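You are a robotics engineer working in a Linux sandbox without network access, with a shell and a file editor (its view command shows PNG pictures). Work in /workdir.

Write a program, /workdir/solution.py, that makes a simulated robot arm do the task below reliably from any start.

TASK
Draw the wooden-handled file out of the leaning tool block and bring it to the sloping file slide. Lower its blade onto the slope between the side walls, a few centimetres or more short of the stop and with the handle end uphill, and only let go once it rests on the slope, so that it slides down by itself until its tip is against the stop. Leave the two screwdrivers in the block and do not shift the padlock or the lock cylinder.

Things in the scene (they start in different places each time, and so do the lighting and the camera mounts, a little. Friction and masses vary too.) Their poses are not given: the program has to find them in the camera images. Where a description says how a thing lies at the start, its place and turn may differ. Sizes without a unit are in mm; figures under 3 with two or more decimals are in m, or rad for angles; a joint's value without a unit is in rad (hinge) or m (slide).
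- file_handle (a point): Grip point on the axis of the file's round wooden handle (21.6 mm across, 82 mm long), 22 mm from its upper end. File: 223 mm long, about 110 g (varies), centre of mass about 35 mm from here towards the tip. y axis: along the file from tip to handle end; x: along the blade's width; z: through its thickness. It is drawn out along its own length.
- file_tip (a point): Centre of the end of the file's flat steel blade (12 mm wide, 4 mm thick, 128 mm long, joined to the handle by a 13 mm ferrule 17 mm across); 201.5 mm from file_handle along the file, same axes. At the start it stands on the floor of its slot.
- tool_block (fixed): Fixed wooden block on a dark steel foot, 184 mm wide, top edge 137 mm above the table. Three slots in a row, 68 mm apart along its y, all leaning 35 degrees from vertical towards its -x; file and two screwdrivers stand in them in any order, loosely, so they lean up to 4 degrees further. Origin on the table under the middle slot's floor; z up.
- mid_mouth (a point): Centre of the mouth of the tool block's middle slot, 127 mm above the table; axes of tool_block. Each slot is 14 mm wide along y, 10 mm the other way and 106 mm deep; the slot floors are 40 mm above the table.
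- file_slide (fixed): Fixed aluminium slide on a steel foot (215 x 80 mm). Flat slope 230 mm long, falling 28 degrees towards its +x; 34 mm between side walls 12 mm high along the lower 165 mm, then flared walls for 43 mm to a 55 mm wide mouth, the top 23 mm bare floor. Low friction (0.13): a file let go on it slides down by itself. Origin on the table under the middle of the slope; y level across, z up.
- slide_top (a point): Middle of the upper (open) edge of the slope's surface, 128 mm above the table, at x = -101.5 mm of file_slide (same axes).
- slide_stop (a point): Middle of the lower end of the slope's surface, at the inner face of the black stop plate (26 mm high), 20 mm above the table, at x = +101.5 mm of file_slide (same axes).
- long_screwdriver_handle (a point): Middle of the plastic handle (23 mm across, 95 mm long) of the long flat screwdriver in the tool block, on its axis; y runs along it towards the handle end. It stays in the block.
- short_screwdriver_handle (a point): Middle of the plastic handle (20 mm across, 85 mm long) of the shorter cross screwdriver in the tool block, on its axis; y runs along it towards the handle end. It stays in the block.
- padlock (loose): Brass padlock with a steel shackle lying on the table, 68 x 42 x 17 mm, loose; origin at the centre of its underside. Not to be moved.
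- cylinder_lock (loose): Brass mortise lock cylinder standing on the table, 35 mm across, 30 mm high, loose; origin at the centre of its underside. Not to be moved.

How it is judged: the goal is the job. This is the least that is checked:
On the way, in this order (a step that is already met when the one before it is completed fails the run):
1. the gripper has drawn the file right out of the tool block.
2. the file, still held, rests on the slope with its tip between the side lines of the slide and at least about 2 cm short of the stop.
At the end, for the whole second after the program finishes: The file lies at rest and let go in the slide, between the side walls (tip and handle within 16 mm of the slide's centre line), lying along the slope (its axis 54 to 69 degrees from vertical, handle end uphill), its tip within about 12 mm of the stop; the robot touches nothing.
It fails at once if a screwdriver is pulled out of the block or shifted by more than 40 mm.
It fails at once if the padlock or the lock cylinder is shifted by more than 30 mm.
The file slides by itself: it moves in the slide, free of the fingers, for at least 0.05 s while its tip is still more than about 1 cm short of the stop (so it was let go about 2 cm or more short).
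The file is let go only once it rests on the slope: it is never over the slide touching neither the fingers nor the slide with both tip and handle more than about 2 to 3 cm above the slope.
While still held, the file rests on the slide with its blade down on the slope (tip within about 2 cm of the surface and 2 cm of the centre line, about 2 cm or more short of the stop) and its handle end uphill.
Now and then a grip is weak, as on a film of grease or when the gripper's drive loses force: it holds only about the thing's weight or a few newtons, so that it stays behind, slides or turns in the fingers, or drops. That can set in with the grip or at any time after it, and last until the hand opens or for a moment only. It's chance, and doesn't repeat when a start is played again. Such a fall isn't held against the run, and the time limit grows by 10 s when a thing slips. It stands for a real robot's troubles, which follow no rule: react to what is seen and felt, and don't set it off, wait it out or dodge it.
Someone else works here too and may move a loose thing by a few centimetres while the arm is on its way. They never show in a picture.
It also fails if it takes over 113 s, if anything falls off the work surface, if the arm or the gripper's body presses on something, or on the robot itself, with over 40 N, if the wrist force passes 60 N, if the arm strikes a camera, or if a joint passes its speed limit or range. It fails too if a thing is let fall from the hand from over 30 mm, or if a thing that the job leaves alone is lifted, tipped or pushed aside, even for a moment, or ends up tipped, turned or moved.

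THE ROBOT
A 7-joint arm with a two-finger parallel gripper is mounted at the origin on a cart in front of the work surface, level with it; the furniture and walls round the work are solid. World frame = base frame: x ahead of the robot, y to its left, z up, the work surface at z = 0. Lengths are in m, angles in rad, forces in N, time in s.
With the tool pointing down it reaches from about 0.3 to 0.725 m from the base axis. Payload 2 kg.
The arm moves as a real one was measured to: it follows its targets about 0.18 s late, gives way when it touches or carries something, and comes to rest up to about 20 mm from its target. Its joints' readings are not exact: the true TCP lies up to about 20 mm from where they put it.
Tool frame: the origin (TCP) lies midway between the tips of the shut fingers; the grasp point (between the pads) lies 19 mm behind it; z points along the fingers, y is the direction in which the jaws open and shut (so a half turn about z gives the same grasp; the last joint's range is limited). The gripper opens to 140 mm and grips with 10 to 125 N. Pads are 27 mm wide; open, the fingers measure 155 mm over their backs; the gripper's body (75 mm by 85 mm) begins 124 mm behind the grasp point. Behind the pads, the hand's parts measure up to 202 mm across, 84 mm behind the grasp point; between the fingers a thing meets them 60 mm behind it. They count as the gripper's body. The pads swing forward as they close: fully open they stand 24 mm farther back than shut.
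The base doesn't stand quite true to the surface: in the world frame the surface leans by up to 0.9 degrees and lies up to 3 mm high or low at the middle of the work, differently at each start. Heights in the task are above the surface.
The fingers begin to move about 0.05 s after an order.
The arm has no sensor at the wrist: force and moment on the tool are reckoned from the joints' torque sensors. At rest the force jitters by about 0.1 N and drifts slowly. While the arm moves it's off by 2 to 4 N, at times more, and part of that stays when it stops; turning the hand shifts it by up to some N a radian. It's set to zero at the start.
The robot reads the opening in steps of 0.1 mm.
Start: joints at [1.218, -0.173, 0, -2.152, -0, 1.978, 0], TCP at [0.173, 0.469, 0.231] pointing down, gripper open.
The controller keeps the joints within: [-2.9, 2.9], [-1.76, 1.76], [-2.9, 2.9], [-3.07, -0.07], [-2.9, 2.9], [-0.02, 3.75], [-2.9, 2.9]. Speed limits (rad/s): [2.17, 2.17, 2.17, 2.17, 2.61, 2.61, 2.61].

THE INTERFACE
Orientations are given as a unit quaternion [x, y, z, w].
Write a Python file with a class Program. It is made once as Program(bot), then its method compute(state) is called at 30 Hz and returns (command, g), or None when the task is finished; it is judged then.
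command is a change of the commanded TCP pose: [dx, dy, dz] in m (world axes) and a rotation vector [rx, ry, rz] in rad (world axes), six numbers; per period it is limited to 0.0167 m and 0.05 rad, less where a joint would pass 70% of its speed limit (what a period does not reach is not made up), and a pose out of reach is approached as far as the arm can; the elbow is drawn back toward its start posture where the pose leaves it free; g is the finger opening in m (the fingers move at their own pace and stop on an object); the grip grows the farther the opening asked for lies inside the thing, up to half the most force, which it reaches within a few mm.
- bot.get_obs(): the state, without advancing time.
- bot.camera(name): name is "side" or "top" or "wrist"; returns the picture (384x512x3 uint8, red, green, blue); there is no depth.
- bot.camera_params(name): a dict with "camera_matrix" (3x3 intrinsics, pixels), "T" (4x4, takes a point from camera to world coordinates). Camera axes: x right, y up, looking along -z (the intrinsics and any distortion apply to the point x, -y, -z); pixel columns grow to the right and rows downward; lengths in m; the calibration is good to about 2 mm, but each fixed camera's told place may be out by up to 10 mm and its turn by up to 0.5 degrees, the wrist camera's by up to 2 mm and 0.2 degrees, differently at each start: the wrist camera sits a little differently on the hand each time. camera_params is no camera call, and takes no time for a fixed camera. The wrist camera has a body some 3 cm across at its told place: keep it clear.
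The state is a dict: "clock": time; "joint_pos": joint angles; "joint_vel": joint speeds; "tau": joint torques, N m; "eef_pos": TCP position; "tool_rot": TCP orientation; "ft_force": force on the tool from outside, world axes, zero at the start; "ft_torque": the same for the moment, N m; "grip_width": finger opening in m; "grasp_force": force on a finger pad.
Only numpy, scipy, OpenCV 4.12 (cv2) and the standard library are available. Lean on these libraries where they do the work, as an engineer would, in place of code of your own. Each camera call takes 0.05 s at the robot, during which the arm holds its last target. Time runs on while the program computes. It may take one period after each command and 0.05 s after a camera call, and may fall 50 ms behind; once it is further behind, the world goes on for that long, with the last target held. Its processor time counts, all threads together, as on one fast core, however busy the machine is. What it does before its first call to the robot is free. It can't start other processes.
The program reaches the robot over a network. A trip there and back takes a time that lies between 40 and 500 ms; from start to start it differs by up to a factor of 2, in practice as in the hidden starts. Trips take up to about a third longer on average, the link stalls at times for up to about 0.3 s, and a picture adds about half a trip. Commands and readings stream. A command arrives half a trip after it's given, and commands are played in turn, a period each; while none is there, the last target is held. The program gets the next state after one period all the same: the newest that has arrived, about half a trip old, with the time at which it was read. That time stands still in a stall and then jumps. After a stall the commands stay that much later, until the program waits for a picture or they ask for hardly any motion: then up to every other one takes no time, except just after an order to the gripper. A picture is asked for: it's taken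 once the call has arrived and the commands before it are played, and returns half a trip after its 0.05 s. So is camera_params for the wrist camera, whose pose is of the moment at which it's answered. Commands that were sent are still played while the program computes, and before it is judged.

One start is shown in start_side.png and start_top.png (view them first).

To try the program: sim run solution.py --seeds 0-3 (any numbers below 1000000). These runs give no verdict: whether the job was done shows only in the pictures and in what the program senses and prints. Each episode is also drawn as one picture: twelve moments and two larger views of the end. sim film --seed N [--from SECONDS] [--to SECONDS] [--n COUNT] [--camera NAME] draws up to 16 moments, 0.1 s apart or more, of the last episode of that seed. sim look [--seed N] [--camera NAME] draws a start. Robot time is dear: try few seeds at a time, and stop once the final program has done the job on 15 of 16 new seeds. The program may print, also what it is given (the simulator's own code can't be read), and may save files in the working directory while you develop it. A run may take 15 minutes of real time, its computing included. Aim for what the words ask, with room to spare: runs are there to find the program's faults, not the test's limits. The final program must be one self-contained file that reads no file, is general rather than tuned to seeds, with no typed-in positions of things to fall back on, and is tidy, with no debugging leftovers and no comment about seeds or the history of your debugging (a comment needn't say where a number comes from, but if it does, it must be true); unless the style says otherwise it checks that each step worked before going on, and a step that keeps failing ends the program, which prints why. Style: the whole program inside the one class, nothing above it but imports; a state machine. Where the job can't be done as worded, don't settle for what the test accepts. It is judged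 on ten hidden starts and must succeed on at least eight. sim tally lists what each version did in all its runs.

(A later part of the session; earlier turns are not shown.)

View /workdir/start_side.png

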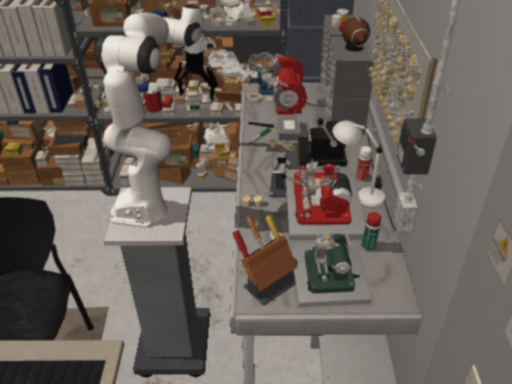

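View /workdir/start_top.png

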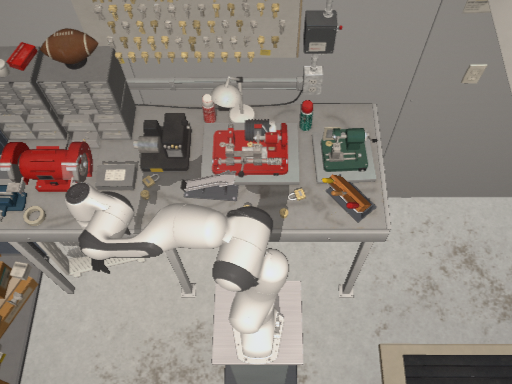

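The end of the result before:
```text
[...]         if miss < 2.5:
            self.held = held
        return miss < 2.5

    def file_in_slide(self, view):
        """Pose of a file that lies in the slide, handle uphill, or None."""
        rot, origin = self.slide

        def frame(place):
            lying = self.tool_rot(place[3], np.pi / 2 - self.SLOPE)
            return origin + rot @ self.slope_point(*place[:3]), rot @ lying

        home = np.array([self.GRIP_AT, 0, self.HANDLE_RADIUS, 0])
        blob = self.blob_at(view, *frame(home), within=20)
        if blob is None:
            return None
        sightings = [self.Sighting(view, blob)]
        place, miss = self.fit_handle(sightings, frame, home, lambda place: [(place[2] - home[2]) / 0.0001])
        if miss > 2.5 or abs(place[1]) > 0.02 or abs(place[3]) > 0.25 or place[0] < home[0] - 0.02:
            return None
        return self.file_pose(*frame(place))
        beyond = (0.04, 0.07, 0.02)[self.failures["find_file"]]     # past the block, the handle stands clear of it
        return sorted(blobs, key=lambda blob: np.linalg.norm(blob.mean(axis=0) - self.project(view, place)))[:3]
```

```bash
cd /workdir && sed -n 1,420p solution.py
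```

```bash
cd /workdir && sed -n '421,$p' solution.py; awk 'length>110{print FILENAME": "FNR}' solution.py
```

```text
from collections import Counter, deque, namedtuple
from itertools import product

import cv2
import numpy as np
from scipy.ndimage import map_coordinates
from scipy.optimize import least_squares
from scipy.spatial.transform import Rotation


class Program:
    """Draws the file from the tool block, lays it on the slide and lets it slide to the stop.

    A state machine: each state is a generator that yields once per control period and returns
    the name of the next state.

        survey -> find_slide -> find_file -> grasp -> draw -> carry -> lower -> touch
               -> release -> verify -> done

    Losing the file leads through `regroup` back to a search. Everything is measured with the
    wrist camera, close to where the hand will work, so the arm's own errors mostly cancel.

    A hand pose is [x, y, z, yaw, pitch]: the jaws stay level, yaw is the heading of the tool's
    x axis and pitch swings the fingers from straight down towards that heading. A file pose is
    [x, y, z, heading, tilt]: its grip point, and the direction to its tip in the same angles.
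    """

    View = namedtuple("View", "image rot pos hand")
    Sighting = namedtuple("Sighting", "view blob sides margin", defaults=[slice(None), 0.5])

    RATE = 30
    MAX_FAILURES = 3
    SAFE_HEIGHT = 0.31           # the fingertips clear the tools in the block
    LAG = 0.9                    # longest time from a command to the reading that shows it
    TRIM_GAIN = 0.9              # 1/s, of the loop that takes out the arm's friction error
    # The arm's links (offset, length, twist in quarter turns), and how far each joint's target
    # must lead it before friction lets it move.
    LINKS = ((0, 0.333, 0), (0, 0, -1), (0, 0.316, 1), (0.0825, 0, 1), (-0.0825, 0.384, -1),
             (0, 0, 1), (0.088, 0, 1))
    DEAD_BAND = np.radians([0.05, 0.1, 0.05, 0.28, 0.3, 0.6, 0.5])

    # The file. Places along it are measured from the tip.
    GRIP_AT = 0.2015
    HANDLE_RADIUS = 0.0108
    # Outline of the visible wood as (place, radius), fitted to wrist pictures.
    HANDLE_RINGS = ((0.142, 0.0084), (0.192, 0.0099), (0.216, 0.0090), (0.2195, 0.0077))
    WOOD_HUE = (0.33, 0.595)     # hue as (G - B) / (R - B); red lies below, brass and yellow above
    BRASS_HUE = (0.62, 0.9)
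    MIN_HELD_WIDTH = 0.0135
    FIRM_GRIP = 20               # N on a pad

    # The grasp. The grip angle lies between the fingers and the file; at this value the wrist
    # camera sees the file between the fingers.
    GRIP_ANGLE = np.radians(47)
    Grasp = namedtuple("Grasp", "place angle depth opening speed")
    GRASPS = {
        "block": Grasp(GRIP_AT, GRIP_ANGLE, 0.011, 0.044, 0.035),
        "table": Grasp(0.183, np.pi / 2, 0.008, 0.036, 0.014),
        "slide": Grasp(0.218, np.pi / 2, 0.008, 0.032, 0.014),    # above the side walls' ends
    }
    DRAW_LENGTH = 0.145

    # The slide and the placing.
    SLOPE = np.radians(28)
    SLOPE_LENGTH = 0.230
    SHORT_OF_STOP = 0.041        # the centre of mass is then still well over the slope
    BLADE_DIP = np.radians(7.5)  # steeper than the slope, so that the blade lands first

    def __init__(self, bot):
        self.bot = bot
        self.obs = None
        self.state = "start"
        self.steps = self.start()
        self.failures = Counter()

        self.goal = None             # hand pose wanted now
        self.trail = deque(maxlen=int(self.LAG * self.RATE))
        self.trim = np.zeros(6)
        self.trimming = False
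        self.lead = np.zeros(7)
        self.wanted = self.sent = None
        self.opening = 0.14
        self.holding = False

        self.intrinsics = self.mount = None
        self.slide = None            # (rotation, origin) in the world
        self.block = None
        self.places = []             # where to look for the file next
        self.file = None
        self.file_views = []
        self.site = "block"          # where the file is taken from: block, slide or table
        self.grip_place = None
        self.rested = False          # the blade has rested on the slope in this grip
        self.held = None             # file pose in the tool frame: [x, y, z, grip angle]
        self.sense = 1               # +1 if the blade points along the tool's +x, else -1

        turn = np.linspace(0, 2 * np.pi, 32, endpoint=False)
        self.compass = np.c_[np.cos(turn), np.sin(turn)]
        self.slide_edges = self.build_slide_edges()

    # ---------------------------------------------------------------- state machine

    def compute(self, state):
        self.obs = state
        if self.holding and state["grip_width"] < self.MIN_HELD_WIDTH:
            self.holding = False
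            self.enter(self.failed("the file slipped out of the fingers", "regroup"))
        while self.state not in ("done", "give_up"):
            try:
                next(self.steps)
                return self.command(), self.opening
            except StopIteration as finished:
                self.enter(finished.value)
        return None

    def enter(self, state):
        self.state = state
        if state not in ("done", "give_up"):
            self.steps = getattr(self, state)()

    def failed(self, why, retry):
        """Counts a failure of the present state and names the state to go on with."""
        self.failures[self.state] += 1
        if self.failures[self.state] >= self.MAX_FAILURES:
            print(f"Giving up, '{self.state}' keeps failing: {why}.")
            return "give_up"
        print(f"'{self.state}' failed: {why}. Going to '{retry}'.")
        return retry

    # ---------------------------------------------------------------- states

    def start(self):
        params = self.bot.camera_params("wrist")
        rot, pos = self.hand_frame(self.obs)
        self.intrinsics = params["camera_matrix"]
        self.mount = (rot.T @ params["T"][:3, :3] * [1, -1, -1], rot.T @ (params["T"][:3, 3] - pos))
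        self.restart_tracking()
        yield
        return "survey"

    def survey(self):
        """Looks over the work from above, from another side after each failure."""
        side = (-0.08, 0.3, -0.45)[self.failures["survey"]]
        self.opening = 0.14
        yield from self.travel([0.53 * np.cos(side), 0.53 * np.sin(side), 0.45, side, 0.05])
        view = yield from self.look()
        if self.slide is None:
            self.slide = self.search_slide(view)
        if self.block is None:
            self.block = self.search_block(view)
        if self.slide is None or self.block is None:
            return self.failed("the slide or the tool block is not in sight", "survey")
        self.places = [self.block]
        if self.held is None:
            return "find_slide"
        self.places = self.search_loose_handles(view) + self.places
        return "find_file"

    def find_slide(self):
        """Measures the slide from close by, the hand turned as it will be for the placing."""
        rot, origin = self.slide
        over = origin + rot @ [0.02 - 0.02 * self.failures["find_slide"], 0, 0.24]
        yield from self.travel([*over, self.slide_heading(), np.radians(8)])
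        view = yield from self.look()
        slide, support = self.fit_slide(view, self.slide, (10, 6, 4, 3, 2))
        if support < 0.6:
            self.slide = None
            return self.failed("the picture does not match the slide", "survey")
        self.slide = slide
        return "find_file"

    def find_file(self):
        """Triangulates the handle from two pictures of the next place on the list."""
        place = self.places.pop(0)
        heading = np.arctan2(place[1], place[0])
        beyond = (0.04, 0.07, 0.02)[self.failures["find_file"]]     # past the block, the handle stands clear of it
        views = []
        for side in (0.07, -0.07):
            over = place + self.tool_rot(heading, 0) @ [beyond, -side, 0]
            yield from self.travel([*over[:2], 0.28, heading, np.radians(-5)])
            views.append((yield from self.look()))
        self.file, self.file_views = self.triangulate_file(views, place)
        if self.file is not None:
            return "grasp"
        return "find_file" if self.places else self.failed("the file is not in sight", "survey")

    def grasp(self):
        """Lines up over the handle, measures it once more, goes down and grips."""
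        self.site, self.rested = self.file_site(), False
        grasp = self.GRASPS[self.site]
        self.grip_place = grasp.place
        pose = self.plan_grasp()
        if self.site == "table" and not self.room_for_hand(pose):
            return self.failed("the file lies too near the slide or the block for the hand", "survey")
        self.opening = grasp.opening
        ready = self.backed_off(pose, 0.065)
        yield from self.travel([*ready[:2], max(ready[2], 0.26), *ready[3:]])
        if (yield from self.move(ready, speed=0.06, until=self.pushed(12))):
            return self.failed("the hand met something on the way down", "regroup")
        yield from self.settle(0.006)
        view = yield from self.look()
        file = self.confirm_file(view)
        if file is None:
            return self.failed("the handle is not where it was seen", "regroup")

        self.file = file
        if self.site == "table":
            self.grip_place = self.free_grip_place(view)
            if self.grip_place is None:
                return self.failed("a lock lies in the way of the fingers", "regroup")
        pose = self.plan_grasp()
        yield from self.move(self.backed_off(pose, 0.05), speed=0.03)
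        if not (yield from self.settle(0.003)):
            return self.failed("the hand does not line up with the handle", "regroup")
        if (yield from self.move(pose, grasp.speed, until=self.pushed(7))):
            if self.site == "block" or np.linalg.norm(self.obs["eef_pos"] - pose[:3]) > 0.025:
                return self.failed("the fingers met something on the way down", "regroup")
            floor = np.r_[self.obs["eef_pos"], pose[3:]]
            yield from self.move(self.backed_off(floor, 0.003), speed=0.05)
        yield from self.settle(0.003, patience=1.5)

        self.trimming = False
        self.held = self.file_in_tool()
        self.opening = 0.0
        yield from self.pause(1.1)
        if not 0.015 < self.obs["grip_width"] < 0.027 or self.obs["grasp_force"] < self.FIRM_GRIP:
            return self.failed("there is no firm grip on the handle", "regroup")
        self.holding = True
        return "draw"

    def draw(self):
        """Draws the file out along its own length; one that lies somewhere is simply lifted.
        If the grip gives way while the file can still go back, it is put back and gripped anew."""
        start, width, stuck = self.goal, self.obs["grip_width"], self.pushed(30)

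        def trouble():
            weak = self.obs["grasp_force"] < self.FIRM_GRIP or self.obs["grip_width"] < width - 0.0015
            return stuck() or (weak and np.linalg.norm(self.goal[:3] - start[:3]) < 0.09)

        if self.site == "block":
            way = -self.DRAW_LENGTH * self.tool_rot(*self.file[3:])[:, 2]
        else:
            way = [0, 0, 0.06]
        self.trimming = True
        if (yield from self.move(start + [*way, 0, 0], speed=0.06, until=trouble)):
            yield from self.move(start, speed=0.04, until=None if stuck() else self.pushed(10))
            return self.failed("the file does not come along with the hand", "regroup")
        return "carry"

    def carry(self):
        """Carries the file over the slope, high enough to clear everything even if it hangs."""
        rot, origin = self.slide
        hover = self.plan_placing(self.SHORT_OF_STOP, 0)
        hover[:3] = origin + rot @ [-0.06, 0, 0.36]
        if np.linalg.norm(self.goal[:2] - self.block[:2]) < 0.25:
            inland = np.r_[(self.block[:2] + origin[:2]) / 2, 0.43, (self.goal[3:] + hover[3:]) / 2]
            yield from self.travel(inland, speed=0.22)     # keeps the file away from the table's edge
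            yield from self.move(hover, speed=0.22)
        else:
            yield from self.travel(hover, speed=0.22)
        view = yield from self.look()
        if not self.measure_held(view):
            return self.failed("the handle is not seen between the fingers", "carry")
        return "lower"

    def lower(self):
        """Brings the blade to just above the slope.

        The grip point stays over the slope until a hanging file would have met it, so a file
        that has turned in the fingers lands between the walls and is turned back by the slope.
        """
        turned = self.sense * self.held[3] < self.GRIP_ANGLE - np.radians(12)
        self.trimming = True
        above = self.plan_placing(self.SHORT_OF_STOP, 0.018)
        if (yield from self.move(above, speed=0.05 if turned else 0.11, until=self.pushed(25))):
            return self.failed("the file met something on the way down", "carry")
        yield from self.settle(0.004, patience=0.5)
        view = yield from self.look()
        if not self.measure_held(view):
            return self.failed("the handle is not seen between the fingers", "carry")
        return "touch"

    def touch(self):
        """Goes down until the slope is felt, then checks how the file lies on it."""
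        yield from self.move(self.plan_placing(self.SHORT_OF_STOP, 0.016), speed=0.03)
        if not (yield from self.settle(0.0045, patience=3.0)):
            return self.failed("the hand does not line up with the slide", "lower")
        free_bending, pushed = self.bending(), self.pushed(5.5, along=self.slope_normal())

        def touching():
            blade_bears = self.bending() - free_bending > 0.35 and self.held_on_slope()[0][2] < 0.003
            return pushed() or blade_bears

        beyond = self.plan_placing(self.SHORT_OF_STOP, -0.028)
        felt = self.rested = yield from self.move(beyond, speed=0.010, until=touching)
        view = yield from self.look()
        seen = self.measure_held(view)
        tip, grip = self.held_on_slope()
        rests = tip[2] < 0.006 and grip[2] - self.HANDLE_RADIUS < (0.022 if felt else 0.004)
        self.rested = seen and rests and 0.028 < tip[0] < 0.054 and abs(tip[1]) < 0.014
        if not self.rested:
            return self.failed("the blade does not rest on the slope as it should", "lower")
        return "release"

    def release(self):
        """Opens the fingers and takes the weight of the arm off the slope, then rises."""
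        self.holding = False
        self.opening = 0.045
        yield from self.move(self.goal + [0, 0, 0.015, 0, 0], speed=0.1)
        yield from self.pause(0.5)
        yield from self.move(self.goal + [0, 0, 0.08, 0, 0], speed=0.15)
        return "verify"

    def verify(self):
        """Looks into the slide. A file that stuck, or got there by falling, is picked up again."""
        rot, origin = self.slide
        self.opening = 0.1
        yield from self.travel([*(origin + rot @ [-0.03, 0, 0.25]), self.slide_heading(), 0])
        view = yield from self.look()
        self.file = self.file_in_slide(view)
        if self.file is None:
            return self.failed("the file does not lie in the slide", "survey")
        if not self.rested:
            return self.failed("the file fell into the slide before it was set down", "grasp")
        if self.on_slope(self.file[:3])[0] > self.GRIP_AT + 0.008:
            return self.failed("the file has not slid to the stop", "grasp")
        print("The file lies in the slide with its tip at the stop.")
        return "done"

    def regroup(self):
        """Backs the empty hand away and decides where to look for the file."""
        self.holding = self.trimming = False
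        self.opening = self.GRASPS[self.site].opening
        yield from self.pause(0.5)
        yield from self.move(self.backed_off(self.goal, 0.06), speed=0.1)
        if self.site == "block" and np.linalg.norm(self.goal[:2] - self.block[:2]) < 0.24:
            self.places = [self.block]
            return "find_file"
        return "verify" if np.linalg.norm(self.goal[:2] - self.slide[1][:2]) < 0.18 else "survey"

    # ---------------------------------------------------------------- planning

    def file_site(self):
        if self.file[4] < np.radians(50):
            return "block"
        up, across, above = self.on_slope(self.file[:3])
        return "slide" if 0 < up < 0.26 and abs(across) < 0.025 and abs(above) < 0.03 else "table"

    def plan_grasp(self):
        """Hand pose that grips the handle, turned half round if the last joint needs that."""
        grasp = self.GRASPS[self.site]
        heading, tilt = self.file[3:]
        point = self.file[:3] + (self.GRIP_AT - self.grip_place) * self.tool_rot(heading, tilt)[:, 2]
        bearing = np.arctan2(point[1], point[0])
        turn = self.wrap(heading - bearing)
        self.sense = 1 if abs(turn) < 2.3 else -1
        if self.sense < 0:
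            turn = self.wrap(turn + np.pi)
        return self.backed_off([*point, bearing + turn, self.sense * (tilt - grasp.angle)], -grasp.depth)

    def room_for_hand(self, pose):
        """Whether the hand, which widens behind the fingertips, clears the slide and the block."""
        rot, origin = self.slide
        x, y, z = ((self.slide_edges[0] @ rot.T + origin - pose[:3]) @ self.tool_rot(*pose[3:])).T
        inside = (z < -0.01) & (np.abs(x) < 0.035) & (np.abs(y) < np.minimum(0.035 - 0.6 * z, 0.09))
        return not inside.any() and np.linalg.norm(pose[:2] - self.block[:2]) > 0.13

    def plan_placing(self, short, clearance):
        """Hand pose that puts the tip `short` of the stop and `clearance` above the slope."""
        rot, origin = self.slide
        downhill = rot @ (self.slope_point(0, 0, 0) - self.slope_point(1, 0, 0))
        dip = self.BLADE_DIP + np.radians(1.5) * self.failures["touch"]     # a retry keeps the hand higher
        tilt = np.arccos(-downhill[2]) - dip
        angle = max(self.sense * self.held[3], self.GRIP_ANGLE - np.radians(8))
        yaw = np.arctan2(downhill[1], downhill[0])
        tip = origin + rot @ self.slope_point(short, 0, 0.002 + clearance)
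        grip = tip - self.GRIP_AT * self.tool_rot(yaw, tilt)[:, 2]
        yaw, pitch = self.wrap(yaw + np.pi * (self.sense < 0)), self.sense * (tilt - angle)
        return np.r_[grip - self.tool_rot(yaw, pitch) @ self.held[:3], yaw, pitch]

    def backed_off(self, pose, distance):
        return pose - np.r_[distance * self.tool_rot(*pose[3:])[:, 2], 0, 0]

    def file_in_tool(self):
        """The file's pose in the tool frame as the fingers close; they centre it between them."""
        rot, pos = self.hand_frame(self.obs)
        axis = rot.T @ self.tool_rot(*self.file[3:])[:, 2]
        grip = rot.T @ (self.file[:3] - pos)
        return np.array([grip[0], 0, grip[2], np.arctan2(axis[0], axis[2])])

    def held_on_slope(self):
        """Tip and grip point of the held file, in the slope's coordinates."""
        rot, pos = self.hand_frame(self.obs)
        grip = pos + rot @ self.held[:3]
        tip = grip + self.GRIP_AT * rot @ [np.sin(self.held[3]), 0, np.cos(self.held[3])]
        return self.on_slope(np.array([tip, grip]))

    def on_slope(self, points):
        """World points as (up the slope from the stop, across it, above it)."""
        return self.slope_coords((points - self.slide[1]) @ self.slide[0])

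    def slide_heading(self):
        return np.arctan2(self.slide[0][1, 0], self.slide[0][0, 0])

    def slope_normal(self):
        return self.slide[0] @ [np.sin(self.SLOPE), 0, np.cos(self.SLOPE)]

    # ---------------------------------------------------------------- motion

    def restart_tracking(self):
        """Takes the hand's present pose for its commanded one."""
        self.goal = self.hand_pose()
        self.trim, self.lead = np.zeros(6), np.zeros(7)
        self.wanted = self.sent = self.hand_frame(self.obs)

    def command(self):
        """Step of the commanded pose: the goal, a trim for what error remains, and a lead that
        carries each joint through its dead band when it reverses."""
        self.trail.append(self.frame(self.goal))
        if self.trimming:
```

```text
            limit = np.repeat([0.02, 0.05], 3)
            self.trim = np.clip(self.trim + self.TRIM_GAIN / self.RATE * self.tracking_error(), -limit, limit)
        wanted = self.shifted(self.trail[-1], self.trim)
        jacobian = self.jacobian()
        turns = np.linalg.lstsq(jacobian, self.difference(wanted, self.wanted), rcond=None)[0]
        self.lead = np.clip(self.lead + 8 * turns, -self.DEAD_BAND, self.DEAD_BAND)
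        step = self.difference(self.shifted(wanted, jacobian @ self.lead), self.sent)
        step /= max(1, np.linalg.norm(step[:3]) / 0.013, np.linalg.norm(step[3:]) / 0.035)
        self.wanted, self.sent = wanted, self.shifted(self.sent, step)
        return step

    def jacobian(self):
        rot, pos, columns = np.eye(3), np.zeros(3), []
        for (offset, length, twist), angle in zip(self.LINKS, self.obs["joint_pos"]):
            pos = pos + offset * rot[:, 0]
            rot = rot @ Rotation.from_euler("XZ", [twist * np.pi / 2, angle]).as_matrix()
            pos = pos + length * rot[:, 2]
            columns.append(np.r_[np.cross(rot[:, 2], self.obs["eef_pos"] - pos), rot[:, 2]])
        return np.transpose(columns)

    def tracking_error(self):
        """Error from the nearest of the recent goals, so that mere lag does not count."""
        errors = self.difference(map(np.array, zip(*self.trail)), self.hand_frame(self.obs))
        return errors[np.argmin(self.error_size(errors))]

    @staticmethod
    def error_size(error):
        return np.linalg.norm(error * [1, 1, 1, 0.15, 0.15, 0.15], axis=-1)

    def move(self, pose, speed, until=None):
        """Straight move. It stops early, and returns True, once the test `until` is met; the test
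        goes on until the arm has caught up."""
        pose = self.within_reach(pose)
        begin, way = self.goal, pose - self.goal
        duration = max(np.linalg.norm(way[:3]) / speed, np.abs(way[3:]).max() / 0.8,
                       abs(self.elbow_bend(pose) - self.elbow_bend(begin)) / 0.8)
        count, ramp = max(int(duration * self.RATE), 1), 10
        shares = np.cumsum(np.convolve(np.ones(count) / count, np.ones(ramp) / ramp))
        for share in np.r_[shares, np.ones(self.trail.maxlen if until else 0)]:
            self.goal = begin + share * way
            yield
            if until and until():
                self.trimming = False
                return True
        return False

    def within_reach(self, pose):
        """The pose, drawn in towards the base if need be: a fully stretched arm locks up."""
        pose = np.array(pose, float)
        while self.elbow_bend(pose) < np.radians(42) and np.hypot(*pose[:2]) > 0.3:
            pose[:2] *= 0.995
        return pose

    def elbow_bend(self, pose):
        """Roughly how far the elbow is from straight when the hand has this pose."""
        wrist = pose[:3] - 0.351 * self.tool_rot(*pose[3:])[:, 2]
        span = np.hypot(np.hypot(*wrist[:2]) - 0.088, wrist[2] - 0.333)
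        return 2 * np.arccos(min(span / 0.719, 1))

    def pushed(self, limit, along=None):
        """Test of whether the force on the tool has changed by `limit` from what it is now."""
        before, recent = self.obs["ft_force"], deque(maxlen=3)

        def test():
            recent.append(self.obs["ft_force"] - before)
            change = np.mean(recent, axis=0)
            return (np.linalg.norm(change) if along is None else change @ along) > limit

        return test

    def bending(self):
        """Moment about the jaws' axis near the grip; it grows when the blade's tip is pushed up."""
        rot, _ = self.hand_frame(self.obs)
        moment = self.obs["ft_torque"] - np.cross(0.18 * rot[:, 2], self.obs["ft_force"])
        return self.sense * moment @ rot[:, 1]

    def travel(self, pose, speed=0.3):
        """Free move: up, across and down. A long way is crossed at a safe height."""
        pose = np.array(pose, float)
        self.trimming = False
        far = np.linalg.norm(pose[:2] - self.goal[:2]) > 0.22
        level = max(pose[2], self.SAFE_HEIGHT if far else min(self.goal[2], self.SAFE_HEIGHT))
        for stop in (self.goal, pose):
            if stop[2] < level - 0.005:
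                yield from self.move(np.r_[stop[:2], level, stop[3:]], speed)
        yield from self.move(pose, speed)

    def pause(self, duration):
        for _ in range(int(duration * self.RATE)):
            yield

    def settle(self, tolerance, patience=2.5):
        """Trims the command until the hand is at its goal, as nearly as friction lets it.
        Returns whether it came within twice the tolerance."""
        self.trimming = True
        blocked = self.pushed(8)
        while np.linalg.norm(self.trail[0][1] - self.goal[:3]) > 1e-4 and not blocked():
            yield
        for _ in range(int(patience * self.RATE)):
            if self.error_size(self.tracking_error()) < tolerance or blocked():
                break
            yield
        return self.error_size(self.tracking_error()) < 2 * tolerance

    def look(self):
        """Waits for the arm to stand still and takes a wrist picture."""
        self.trimming = False
        yield from self.pause(0.6)
        for _ in range(self.RATE):
            if np.abs(self.obs["joint_vel"]).max() < 0.02:
                break
            yield
        image = self.bot.camera("wrist")
        self.obs = self.bot.get_obs()
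        rot, pos = self.hand_frame(self.obs)
        if not self.holding and self.error_size(self.difference(self.sent, (rot, pos))) > 0.03:
            self.restart_tracking()     # the arm has not followed: a limit has swallowed commands
        return self.View(image, rot @ self.mount[0], pos + rot @ self.mount[1], (rot, pos))

    # ---------------------------------------------------------------- geometry

    @staticmethod
    def wrap(angle):
        return (angle + np.pi) % (2 * np.pi) - np.pi

    @staticmethod
    def tool_rot(yaw, pitch):
        return Rotation.from_euler("ZYX", [yaw, -pitch, np.pi]).as_matrix()

    def frame(self, pose):
        return self.tool_rot(*pose[3:]), pose[:3].copy()

    @staticmethod
    def shifted(frame, step):
        return Rotation.from_rotvec(step[3:]).as_matrix() @ frame[0], frame[1] + step[:3]

    @staticmethod
    def difference(frame, other):
        rot, pos = frame
        return np.concatenate([pos - other[1], Rotation.from_matrix(rot @ other[0].T).as_rotvec()], axis=-1)

    @staticmethod
    def hand_frame(obs):
        return Rotation.from_quat(obs["tool_rot"]).as_matrix(), np.array(obs["eef_pos"])

    def hand_pose(self):
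        rot, pos = self.hand_frame(self.obs)
        yaw, pitch, _ = Rotation.from_matrix(rot).as_euler("ZYX")
        return np.r_[pos, yaw, -pitch]

    def project(self, view, points):
        pixels = (points - view.pos) @ (view.rot @ self.intrinsics.T)
        return pixels[..., :2] / pixels[..., 2:]

    def rays(self, view, pixels):
        pixels = np.asarray(pixels, float)
        pixels = np.concatenate([pixels, np.ones_like(pixels[..., :1])], axis=-1)
        return pixels @ (view.rot @ np.linalg.inv(self.intrinsics)).T

    def at_height(self, view, pixels, height):
        rays = self.rays(view, pixels)
        return view.pos + rays * (height - view.pos[2]) / rays[..., 2:]

    @staticmethod
    def in_reach(points):
        radius = np.hypot(points[..., 0], points[..., 1])
        return (radius > 0.3) & (radius < 0.75) & (points[..., 0] > 0.2)

    def slope_point(self, up, across, above):
        """Point in the slide's frame, `up` the slope from the stop and `above` its surface."""
        cos, sin = np.cos(self.SLOPE), np.sin(self.SLOPE)
        return np.array([0.1015 - up * cos + above * sin, across, 0.020 + up * sin + above * cos])

    def slope_coords(self, points):
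        stop = self.slope_point(0, 0, 0)
        axes = np.array([self.slope_point(*unit) - stop for unit in np.eye(3)])
        return (points - stop) @ axes.T

    # ---------------------------------------------------------------- seeing the slide

    def build_slide_edges(self):
        """Points on the slide's edges: position, tangent, way to the brighter side, and whether
        that side is always the brighter one."""
        at = self.slope_point
        uphill, normal = at(1, 0, 0) - at(0, 0, 0), at(0, 0, 1) - at(0, 0, 0)
        lines = [
            (at(0, -0.013, 0), at(0, 0.013, 0), uphill, True, 6),
            (at(-0.005, -0.017, 0.026), at(-0.005, 0.017, 0.026), normal - uphill, True, 6),
            (at(0.230, -0.025, 0), at(0.230, 0.025, 0), -uphill, False, 10),
            ((-0.1075, -0.035, 0.002), (-0.1075, 0.035, 0.002), (-1, 0, 0), True, 6),
        ]
        for side in (-1, 1):
            out = np.array([0, side, 0])
            lines += [
                (at(-0.002, side * 0.0203, 0.019), at(-0.002, side * 0.0203, 0.025), out, True, 2),
                (at(0.010, side * 0.020, 0.012), at(0.150, side * 0.020, 0.012), -out, False, 10),
                (at(0.212, side * 0.029, 0), at(0.227, side * 0.029, 0), -out, False, 3),
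                (at(0.170, side * 0.029, 0), at(0.185, side * 0.029, 0), -out, False, 3),
                ((-0.100, side * 0.040, 0.002), (0.102, side * 0.040, 0.002), out, True, 16),
                ((0.1075, side * 0.028, 0.002), (0.1075, side * 0.037, 0.002), (1, 0, 0), True, 2),
            ]
        rows = [(point, np.subtract(end, begin), bright, signed)
                for begin, end, bright, signed, count in lines
                for point in np.linspace(begin, end, count)]
        points, tangents, bright, signed = map(np.array, zip(*rows))
        return points, tangents / np.linalg.norm(tangents, axis=1)[:, None], bright, signed

    @staticmethod
    def log_brightness(view):
        grey = cv2.cvtColor(view.image, cv2.COLOR_RGB2GRAY).astype(np.float32)
        return np.log(cv2.GaussianBlur(grey, (0, 0), 0.6) + 25)

    def search_slide(self, view):
        """Tries every small black patch as the stop, with the slide at every heading."""
        points, _, bright, signed = self.slide_edges
        shade = self.log_brightness(view)
        dark = (np.exp(shade) - 25 < 0.5 * np.median(view.image)).astype(np.uint8)
        crowded = cv2.blur(dark.astype(np.float32), (31, 31)) > 0.65
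        dark = cv2.erode(dark, np.ones((3, 3))) * ~crowded
        stop = self.slope_point(-0.002, 0, 0.015)
        stops = self.at_height(view, 2 * np.argwhere(dark[::2, ::2])[:, ::-1], stop[2])
        stops = stops[self.in_reach(stops)].astype(np.float32)
        if not len(stops):
            return None

        pairs = np.array([points + 0.004 * bright, points - 0.004 * bright])[:, ::2] - stop
        found = []
        for heading in np.radians(np.arange(0, 360, 2.5)):
            rot = Rotation.from_euler("z", heading).as_matrix()
            pixels = self.project(view, stops[:, None, None] + pairs @ rot.T)
            u, v = np.moveaxis(np.clip(pixels + 0.5, 0, [511, 383]).astype(int), -1, 0)
            contrast = np.clip(-np.diff(shade[v, u], axis=1)[:, 0], -0.3, 0.3)
            scores = np.where(signed[::2], contrast, np.abs(contrast)).mean(axis=1)
            found.append((scores.max(), (rot, stops[scores.argmax()] - rot @ stop)))
        found.sort(key=lambda item: -item[0])
        fits = [self.fit_slide(view, guess, (4, 3, 2)) for _, guess in found[:8]]
        slide, support = max(fits, key=lambda fit: fit[1])
        return slide if support > 0.6 else None

    def fit_slide(self, view, guess, reaches):
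        """Fits the slide's edges to the picture, searching `reaches` pixels in turn.
        Returns its frame and the share of its visible edge points that were found."""
        shade = self.log_brightness(view)
        pose = np.r_[guess[1], Rotation.from_matrix(guess[0]).as_euler("ZYX")]

        def frame(pose):
            return Rotation.from_euler("ZYX", pose[3:]).as_matrix(), pose[:3]

        def pixels(pose, points):
            rot, origin = frame(pose)
            return self.project(view, points @ rot.T + origin)

        rot, origin = frame(pose)
        visible = ~self.behind_slope(self.slide_edges[0], (view.pos - origin) @ rot)
        points, tangents, bright, signed = (part[visible] for part in self.slide_edges)
        for reach in reaches:
            here = pixels(pose, points)
            normals = (pixels(pose, points + 0.001 * tangents) - here)[:, ::-1] * [1, -1]
            normals /= np.linalg.norm(normals, axis=1)[:, None]
            normals *= np.sign(np.sum(normals * (pixels(pose, points + 0.001 * bright) - here), 1))[:, None]
            offsets = np.arange(-reach - 1, reach + 1.01, 0.25)
            samples = here[:, None] + offsets[:, None] * normals[:, None]
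            profile = map_coordinates(shade, samples.T[::-1], order=1, mode="nearest").T
            rise, offsets = profile[:, 8:] - profile[:, :-8], offsets[4:-4]
            rise = np.where(signed[:, None], rise, np.abs(rise))
            best = np.argmax(rise * np.exp(-0.5 * (offsets / reach) ** 2), axis=1)
            clear = rise[np.arange(len(best)), best] > 0.08
            edges = here + offsets[best, None] * normals

            def misses(pose):
                return np.sum((pixels(pose, points) - edges) * normals, axis=1)[clear]

            pose = least_squares(lambda pose: np.r_[misses(pose), pose[2] / 0.02, pose[4:] / 0.015],
                                 pose, loss="soft_l1", f_scale=0.5, max_nfev=12,
                                 x_scale=[0.001] * 3 + [0.01] * 3).x
        return frame(pose), np.sum(np.abs(misses(pose)) < 1) / len(points)

    def behind_slope(self, points, eye):
        """Which of the foot's points the slope hides from the eye; all in the slide's frame."""
        points, eye = self.slope_coords(points), self.slope_coords(eye)
        hidden = np.zeros(len(points), bool)
        for above in (0, 0.012):
            up, across, _ = (eye + (points - eye) * (eye[2] - above) / (eye[2] - points[:, 2:])).T
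            half_width = np.where(up > 0.160, 0.032, 0.023)
            hidden |= (up > -0.025) & (up < self.SLOPE_LENGTH + 0.004) & (np.abs(across) < half_width)
        return hidden & (points[:, 2] < -0.005)

    # ---------------------------------------------------------------- seeing wood

    @staticmethod
    def colour_mask(view, hues, min_saturation):
        """Pixels of the given hues, and the picture's chroma. Hue hardly changes in shadow."""
        image = cv2.GaussianBlur(view.image.astype(np.float32), (0, 0), 0.7) + 1
        sample = image[::4, ::4].reshape(-1, 3)
        grey = sample[(sample.min(axis=1) > 40) & (np.ptp(sample, axis=1) < 0.2 * sample.max(axis=1))]
        red, green, blue = cv2.split(image / np.median(grey / grey[:, 1:2], axis=0))
        chroma = red - blue
        coloured = (chroma > min_saturation * red) & (chroma > 10)
        hue = cv2.blur((green - blue) * coloured, (3, 3)) / (cv2.blur(chroma * coloured, (3, 3)) + 1e-3)
        return (coloured & (hue > hues[0]) & (hue < hues[1])).astype(np.uint8), chroma

    def wood_blobs(self, view, min_area):
        """Pixels of each wood-coloured patch, largest first."""
        mask, chroma = self.colour_mask(view, self.WOOD_HUE, 0.27)
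        mask = cv2.morphologyEx(mask, cv2.MORPH_OPEN, cv2.getStructuringElement(cv2.MORPH_ELLIPSE, (5, 5)))
        _, labels, stats, _ = cv2.connectedComponentsWithStats(mask, connectivity=4)
        order = np.argsort(-stats[:, cv2.CC_STAT_AREA])
        inside = chroma > 0.5 * cv2.dilate(chroma, np.ones((5, 5)))
        return [np.argwhere((labels == label) & inside)[:, ::-1] for label in order
                if label and stats[label, cv2.CC_STAT_AREA] >= min_area]

    def search_block(self, view):
        for blob in self.wood_blobs(view, 1200):
            centre = self.at_height(view, blob.mean(axis=0), 0.11)
            if self.in_reach(centre):
                return centre
        return None

    def search_loose_handles(self, view):
        """Places of the wood-coloured patches that are too small to be the block."""
        places = [self.at_height(view, blob.mean(axis=0), 0.04)
                  for blob in self.wood_blobs(view, 80) if len(blob) < 800]
        return [place for place in places if self.in_reach(place)][:2]

    def outline(self, pixels):
        """How far a set of pixels extends in each compass direction."""
        return (pixels @ self.compass.T).max(axis=0)

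    def handle_points(self, grip, rot):
        """Rings on the handle of a file whose axis towards the tip is the z axis of `rot`."""
        rings = [np.c_[radius * self.compass, np.full(len(self.compass), self.GRIP_AT - place)]
                 for place, radius in self.HANDLE_RINGS]
        return grip + np.concatenate(rings) @ rot.T

    def fit_handle(self, sightings, frame, guess, prior=lambda params: []):
        """Fits the handle's outline to the sightings; `frame` turns the parameters into the
        file's grip point and rotation. Returns them and the mean miss in pixels."""
        outlines = [(seen.view, self.outline(seen.blob) + seen.margin, seen.sides) for seen in sightings]

        def misses(params):
            points = self.handle_points(*frame(params))
            return np.concatenate([(self.outline(self.project(view, points)) - outline)[sides]
                                   for view, outline, sides in outlines])

        scale = [0.001] * 3 + [0.02] * (len(guess) - 3)
        params = least_squares(lambda params: np.r_[misses(params), prior(params)], guess,
                               loss="soft_l1", f_scale=0.7, x_scale=scale, max_nfev=25, ftol=1e-4).x
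        return params, np.abs(misses(params)).mean()

    def file_frame(self, file):
        return file[:3], self.tool_rot(*file[3:])

    @staticmethod
    def file_pose(grip, rot):
        return np.r_[grip, np.arctan2(rot[1, 2], rot[0, 2]), np.arccos(-rot[2, 2])]

    def blob_at(self, view, grip, rot, within):
        """The wood-coloured patch at the place where this file's handle would be seen."""
        expected = self.project(view, self.handle_points(grip, rot)).mean(axis=0)
        for blob in self.wood_blobs(view, 100):
            if np.linalg.norm(blob - expected, axis=1).min() < within:
                return blob
        return None

    def triangulate_file(self, views, place):
        """Best file pose from the wood-coloured patches near the place, and that pair of sightings.
        The handle looks much the same either way round, so the blade must tell which it is."""
        found = []
        first, second = (self.blobs_near(view, place) for view in views)
        for sightings in (list(map(self.Sighting, views, pair)) for pair in product(first, second)):
            for guess in self.file_guesses(sightings):
                file, miss = self.fit_handle(sightings, self.file_frame, guess)
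                file = self.file_pose(*self.file_frame(file))
                tip_height = file[2] - self.GRIP_AT * np.cos(file[4])
                if miss < 1.5 and self.in_reach(file[:3]) and -0.04 < tip_height < 0.18:
                    blade = np.mean([self.blade_contrast(view, file) for view in views])
                    found.append((miss - 4 * blade, file, sightings))
        return min(found, key=lambda item: item[0])[1:] if found else (None, [])

    def blobs_near(self, view, place):
        """The three patches nearest to the place that are not too large for the handle."""
        blobs = [blob for blob in self.wood_blobs(view, 150) if len(blob) < 2000]
        return sorted(blobs, key=lambda blob: np.linalg.norm(blob.mean(axis=0) - self.project(view, place)))[:3]

    def blade_contrast(self, view, file):
        """How much a strip stands out from both its sides where this file's blade would be."""
        grip, rot = self.file_frame(file)
        along, across = np.meshgrid(self.GRIP_AT - np.linspace(0.06, 0.125, 14), np.arange(-8, 9) * 0.002)
        pixels = self.project(view, grip + along[..., None] * rot[:, 2] + across[..., None] * rot[:, 1])
        shade = map_coordinates(self.log_brightness(view), pixels.T[::-1], order=1, mode="nearest")
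        left, right = (np.median(shade[:, 5:-5] - side, axis=0) for side in (shade[:, :-10], shade[:, 10:]))
        return np.maximum(np.minimum(left, right), -np.maximum(left, right)).max()

    def file_guesses(self, sightings):
        """The two file poses, tip at either end, that the patches' centres and long axes give."""
        (view_a, blob_a, *_), (view_b, blob_b, *_) = sightings
        ray_a, ray_b = self.rays(view_a, blob_a.mean(axis=0)), self.rays(view_b, blob_b.mean(axis=0))
        depths = np.linalg.lstsq(np.c_[ray_a, -ray_b], view_b.pos - view_a.pos, rcond=None)[0]
        centre = view_a.pos + depths[0] * ray_a
        if depths[0] < 0.15 or np.linalg.norm(view_b.pos + depths[1] * ray_b - centre) > 0.015:
            return []
        long_axis = np.linalg.eigh(np.cov(blob_a.T))[1][:, 1]
        way = self.at_height(view_a, blob_a.mean(axis=0) + long_axis, centre[2]) - centre
        tilt = np.radians(38 if centre[2] > 0.15 else 80)
        return [np.r_[centre - 0.017 * self.tool_rot(heading, tilt)[:, 2], heading, tilt]
                for heading in np.arctan2(way[1], way[0]) + np.array([0, np.pi])]

    def confirm_file(self, view):
        """The file's pose refined with a close view, or None if that view disagrees."""
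        if self.site == "slide":
            return self.file_in_slide(view)
        grip, rot = self.file_frame(self.file)
        blob = self.blob_at(view, grip, rot, within=10)
        if blob is None:
            return None
        if self.site == "table":     # the earlier views were distant: only their tilt is kept
            file, miss = self.fit_handle([self.Sighting(view, blob)], self.file_frame, self.file,
                                         lambda file: [(file[4] - self.file[4]) / 0.002])
        else:                        # the handle's lower half may be seen against the wooden block
            middle, end = self.project(view, grip + np.outer([0.02, -0.02], rot[:, 2]))
            way = (end - middle) / np.linalg.norm(end - middle)
            upper = blob[((blob - middle) @ way > 0) & (np.linalg.norm(blob - end, axis=1) < 50)]
            if len(upper) < 100:
                return None
            close = self.Sighting(view, upper, self.compass @ way > -0.05)
            file, miss = self.fit_handle(self.file_views + [close] * 4, self.file_frame, self.file)
        return self.file_pose(*self.file_frame(file)) if miss < 2 else None

    def free_grip_place(self, view):
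        """A place on a lying handle where neither finger would come down on a lock, or None."""
        brass, _ = self.colour_mask(view, self.BRASS_HUE, 0.2)
        grip, rot = self.file_frame(self.file)
        fingers = np.array(list(product([0.005, 0.019], [-0.028, -0.021, -0.014, 0.014, 0.021, 0.028],
                                        np.linspace(-0.016, 0.016, 9))))
        for place in self.grip_place + np.array([0, -0.008, 0.008, -0.016, 0.016, -0.022, 0.024]):
            pixels = self.project(view, grip + (fingers + [0, 0, self.GRIP_AT - place]) @ rot.T)
            if map_coordinates(brass, pixels.T[::-1], order=0).sum() <= 1:
                return place
        return None

    def measure_held(self, view):
        """Updates where the file sits in the fingers; it may have turned or slid."""
        rot, pos = view.hand

        def frame(held):
            return pos + rot @ held[:3], rot @ Rotation.from_euler("y", held[3]).as_matrix()

        def prior(held):
            shift = held[:3] - self.held[:3]
            along = np.array([np.sin(held[3]), 0, np.cos(held[3])])
            return np.r_[shift @ along / 0.006, np.cross(shift, along) / 0.003]

        blob = self.blob_at(view, *frame(self.held), within=35)
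        if blob is None:
            return False
        sightings = [self.Sighting(view, blob, margin=0)]     # wood spreads against the black fingers
        fits = [self.fit_handle(sightings, frame, np.r_[self.held[:3], angle], prior)
                for angle in (self.held[3], *self.sense * np.radians([-12, 12, 32, 45]))]
        held, miss = min(fits, key=lambda fit: fit[1] + 0.05 * np.abs(prior(fit[0])).sum())
        if miss < 2.5:
            self.held = held
        return miss < 2.5

    def file_in_slide(self, view):
        """Pose of a file that lies in the slide, handle uphill, or None."""
        rot, origin = self.slide

        def frame(place):
            lying = self.tool_rot(place[3], np.pi / 2 - self.SLOPE)
            return origin + rot @ self.slope_point(*place[:3]), rot @ lying

        home = np.array([self.GRIP_AT, 0, self.HANDLE_RADIUS, 0])
        blob = self.blob_at(view, *frame(home), within=20)
        if blob is None:
            return None
        sightings = [self.Sighting(view, blob)]
        place, miss = self.fit_handle(sightings, frame, home, lambda place: [(place[2] - home[2]) / 0.0001])
        if miss > 2.5 or abs(place[1]) > 0.02 or abs(place[3]) > 0.25 or place[0] < home[0] - 0.02:
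            return None
        return self.file_pose(*frame(place))
solution.py: 176
solution.py: 803
```

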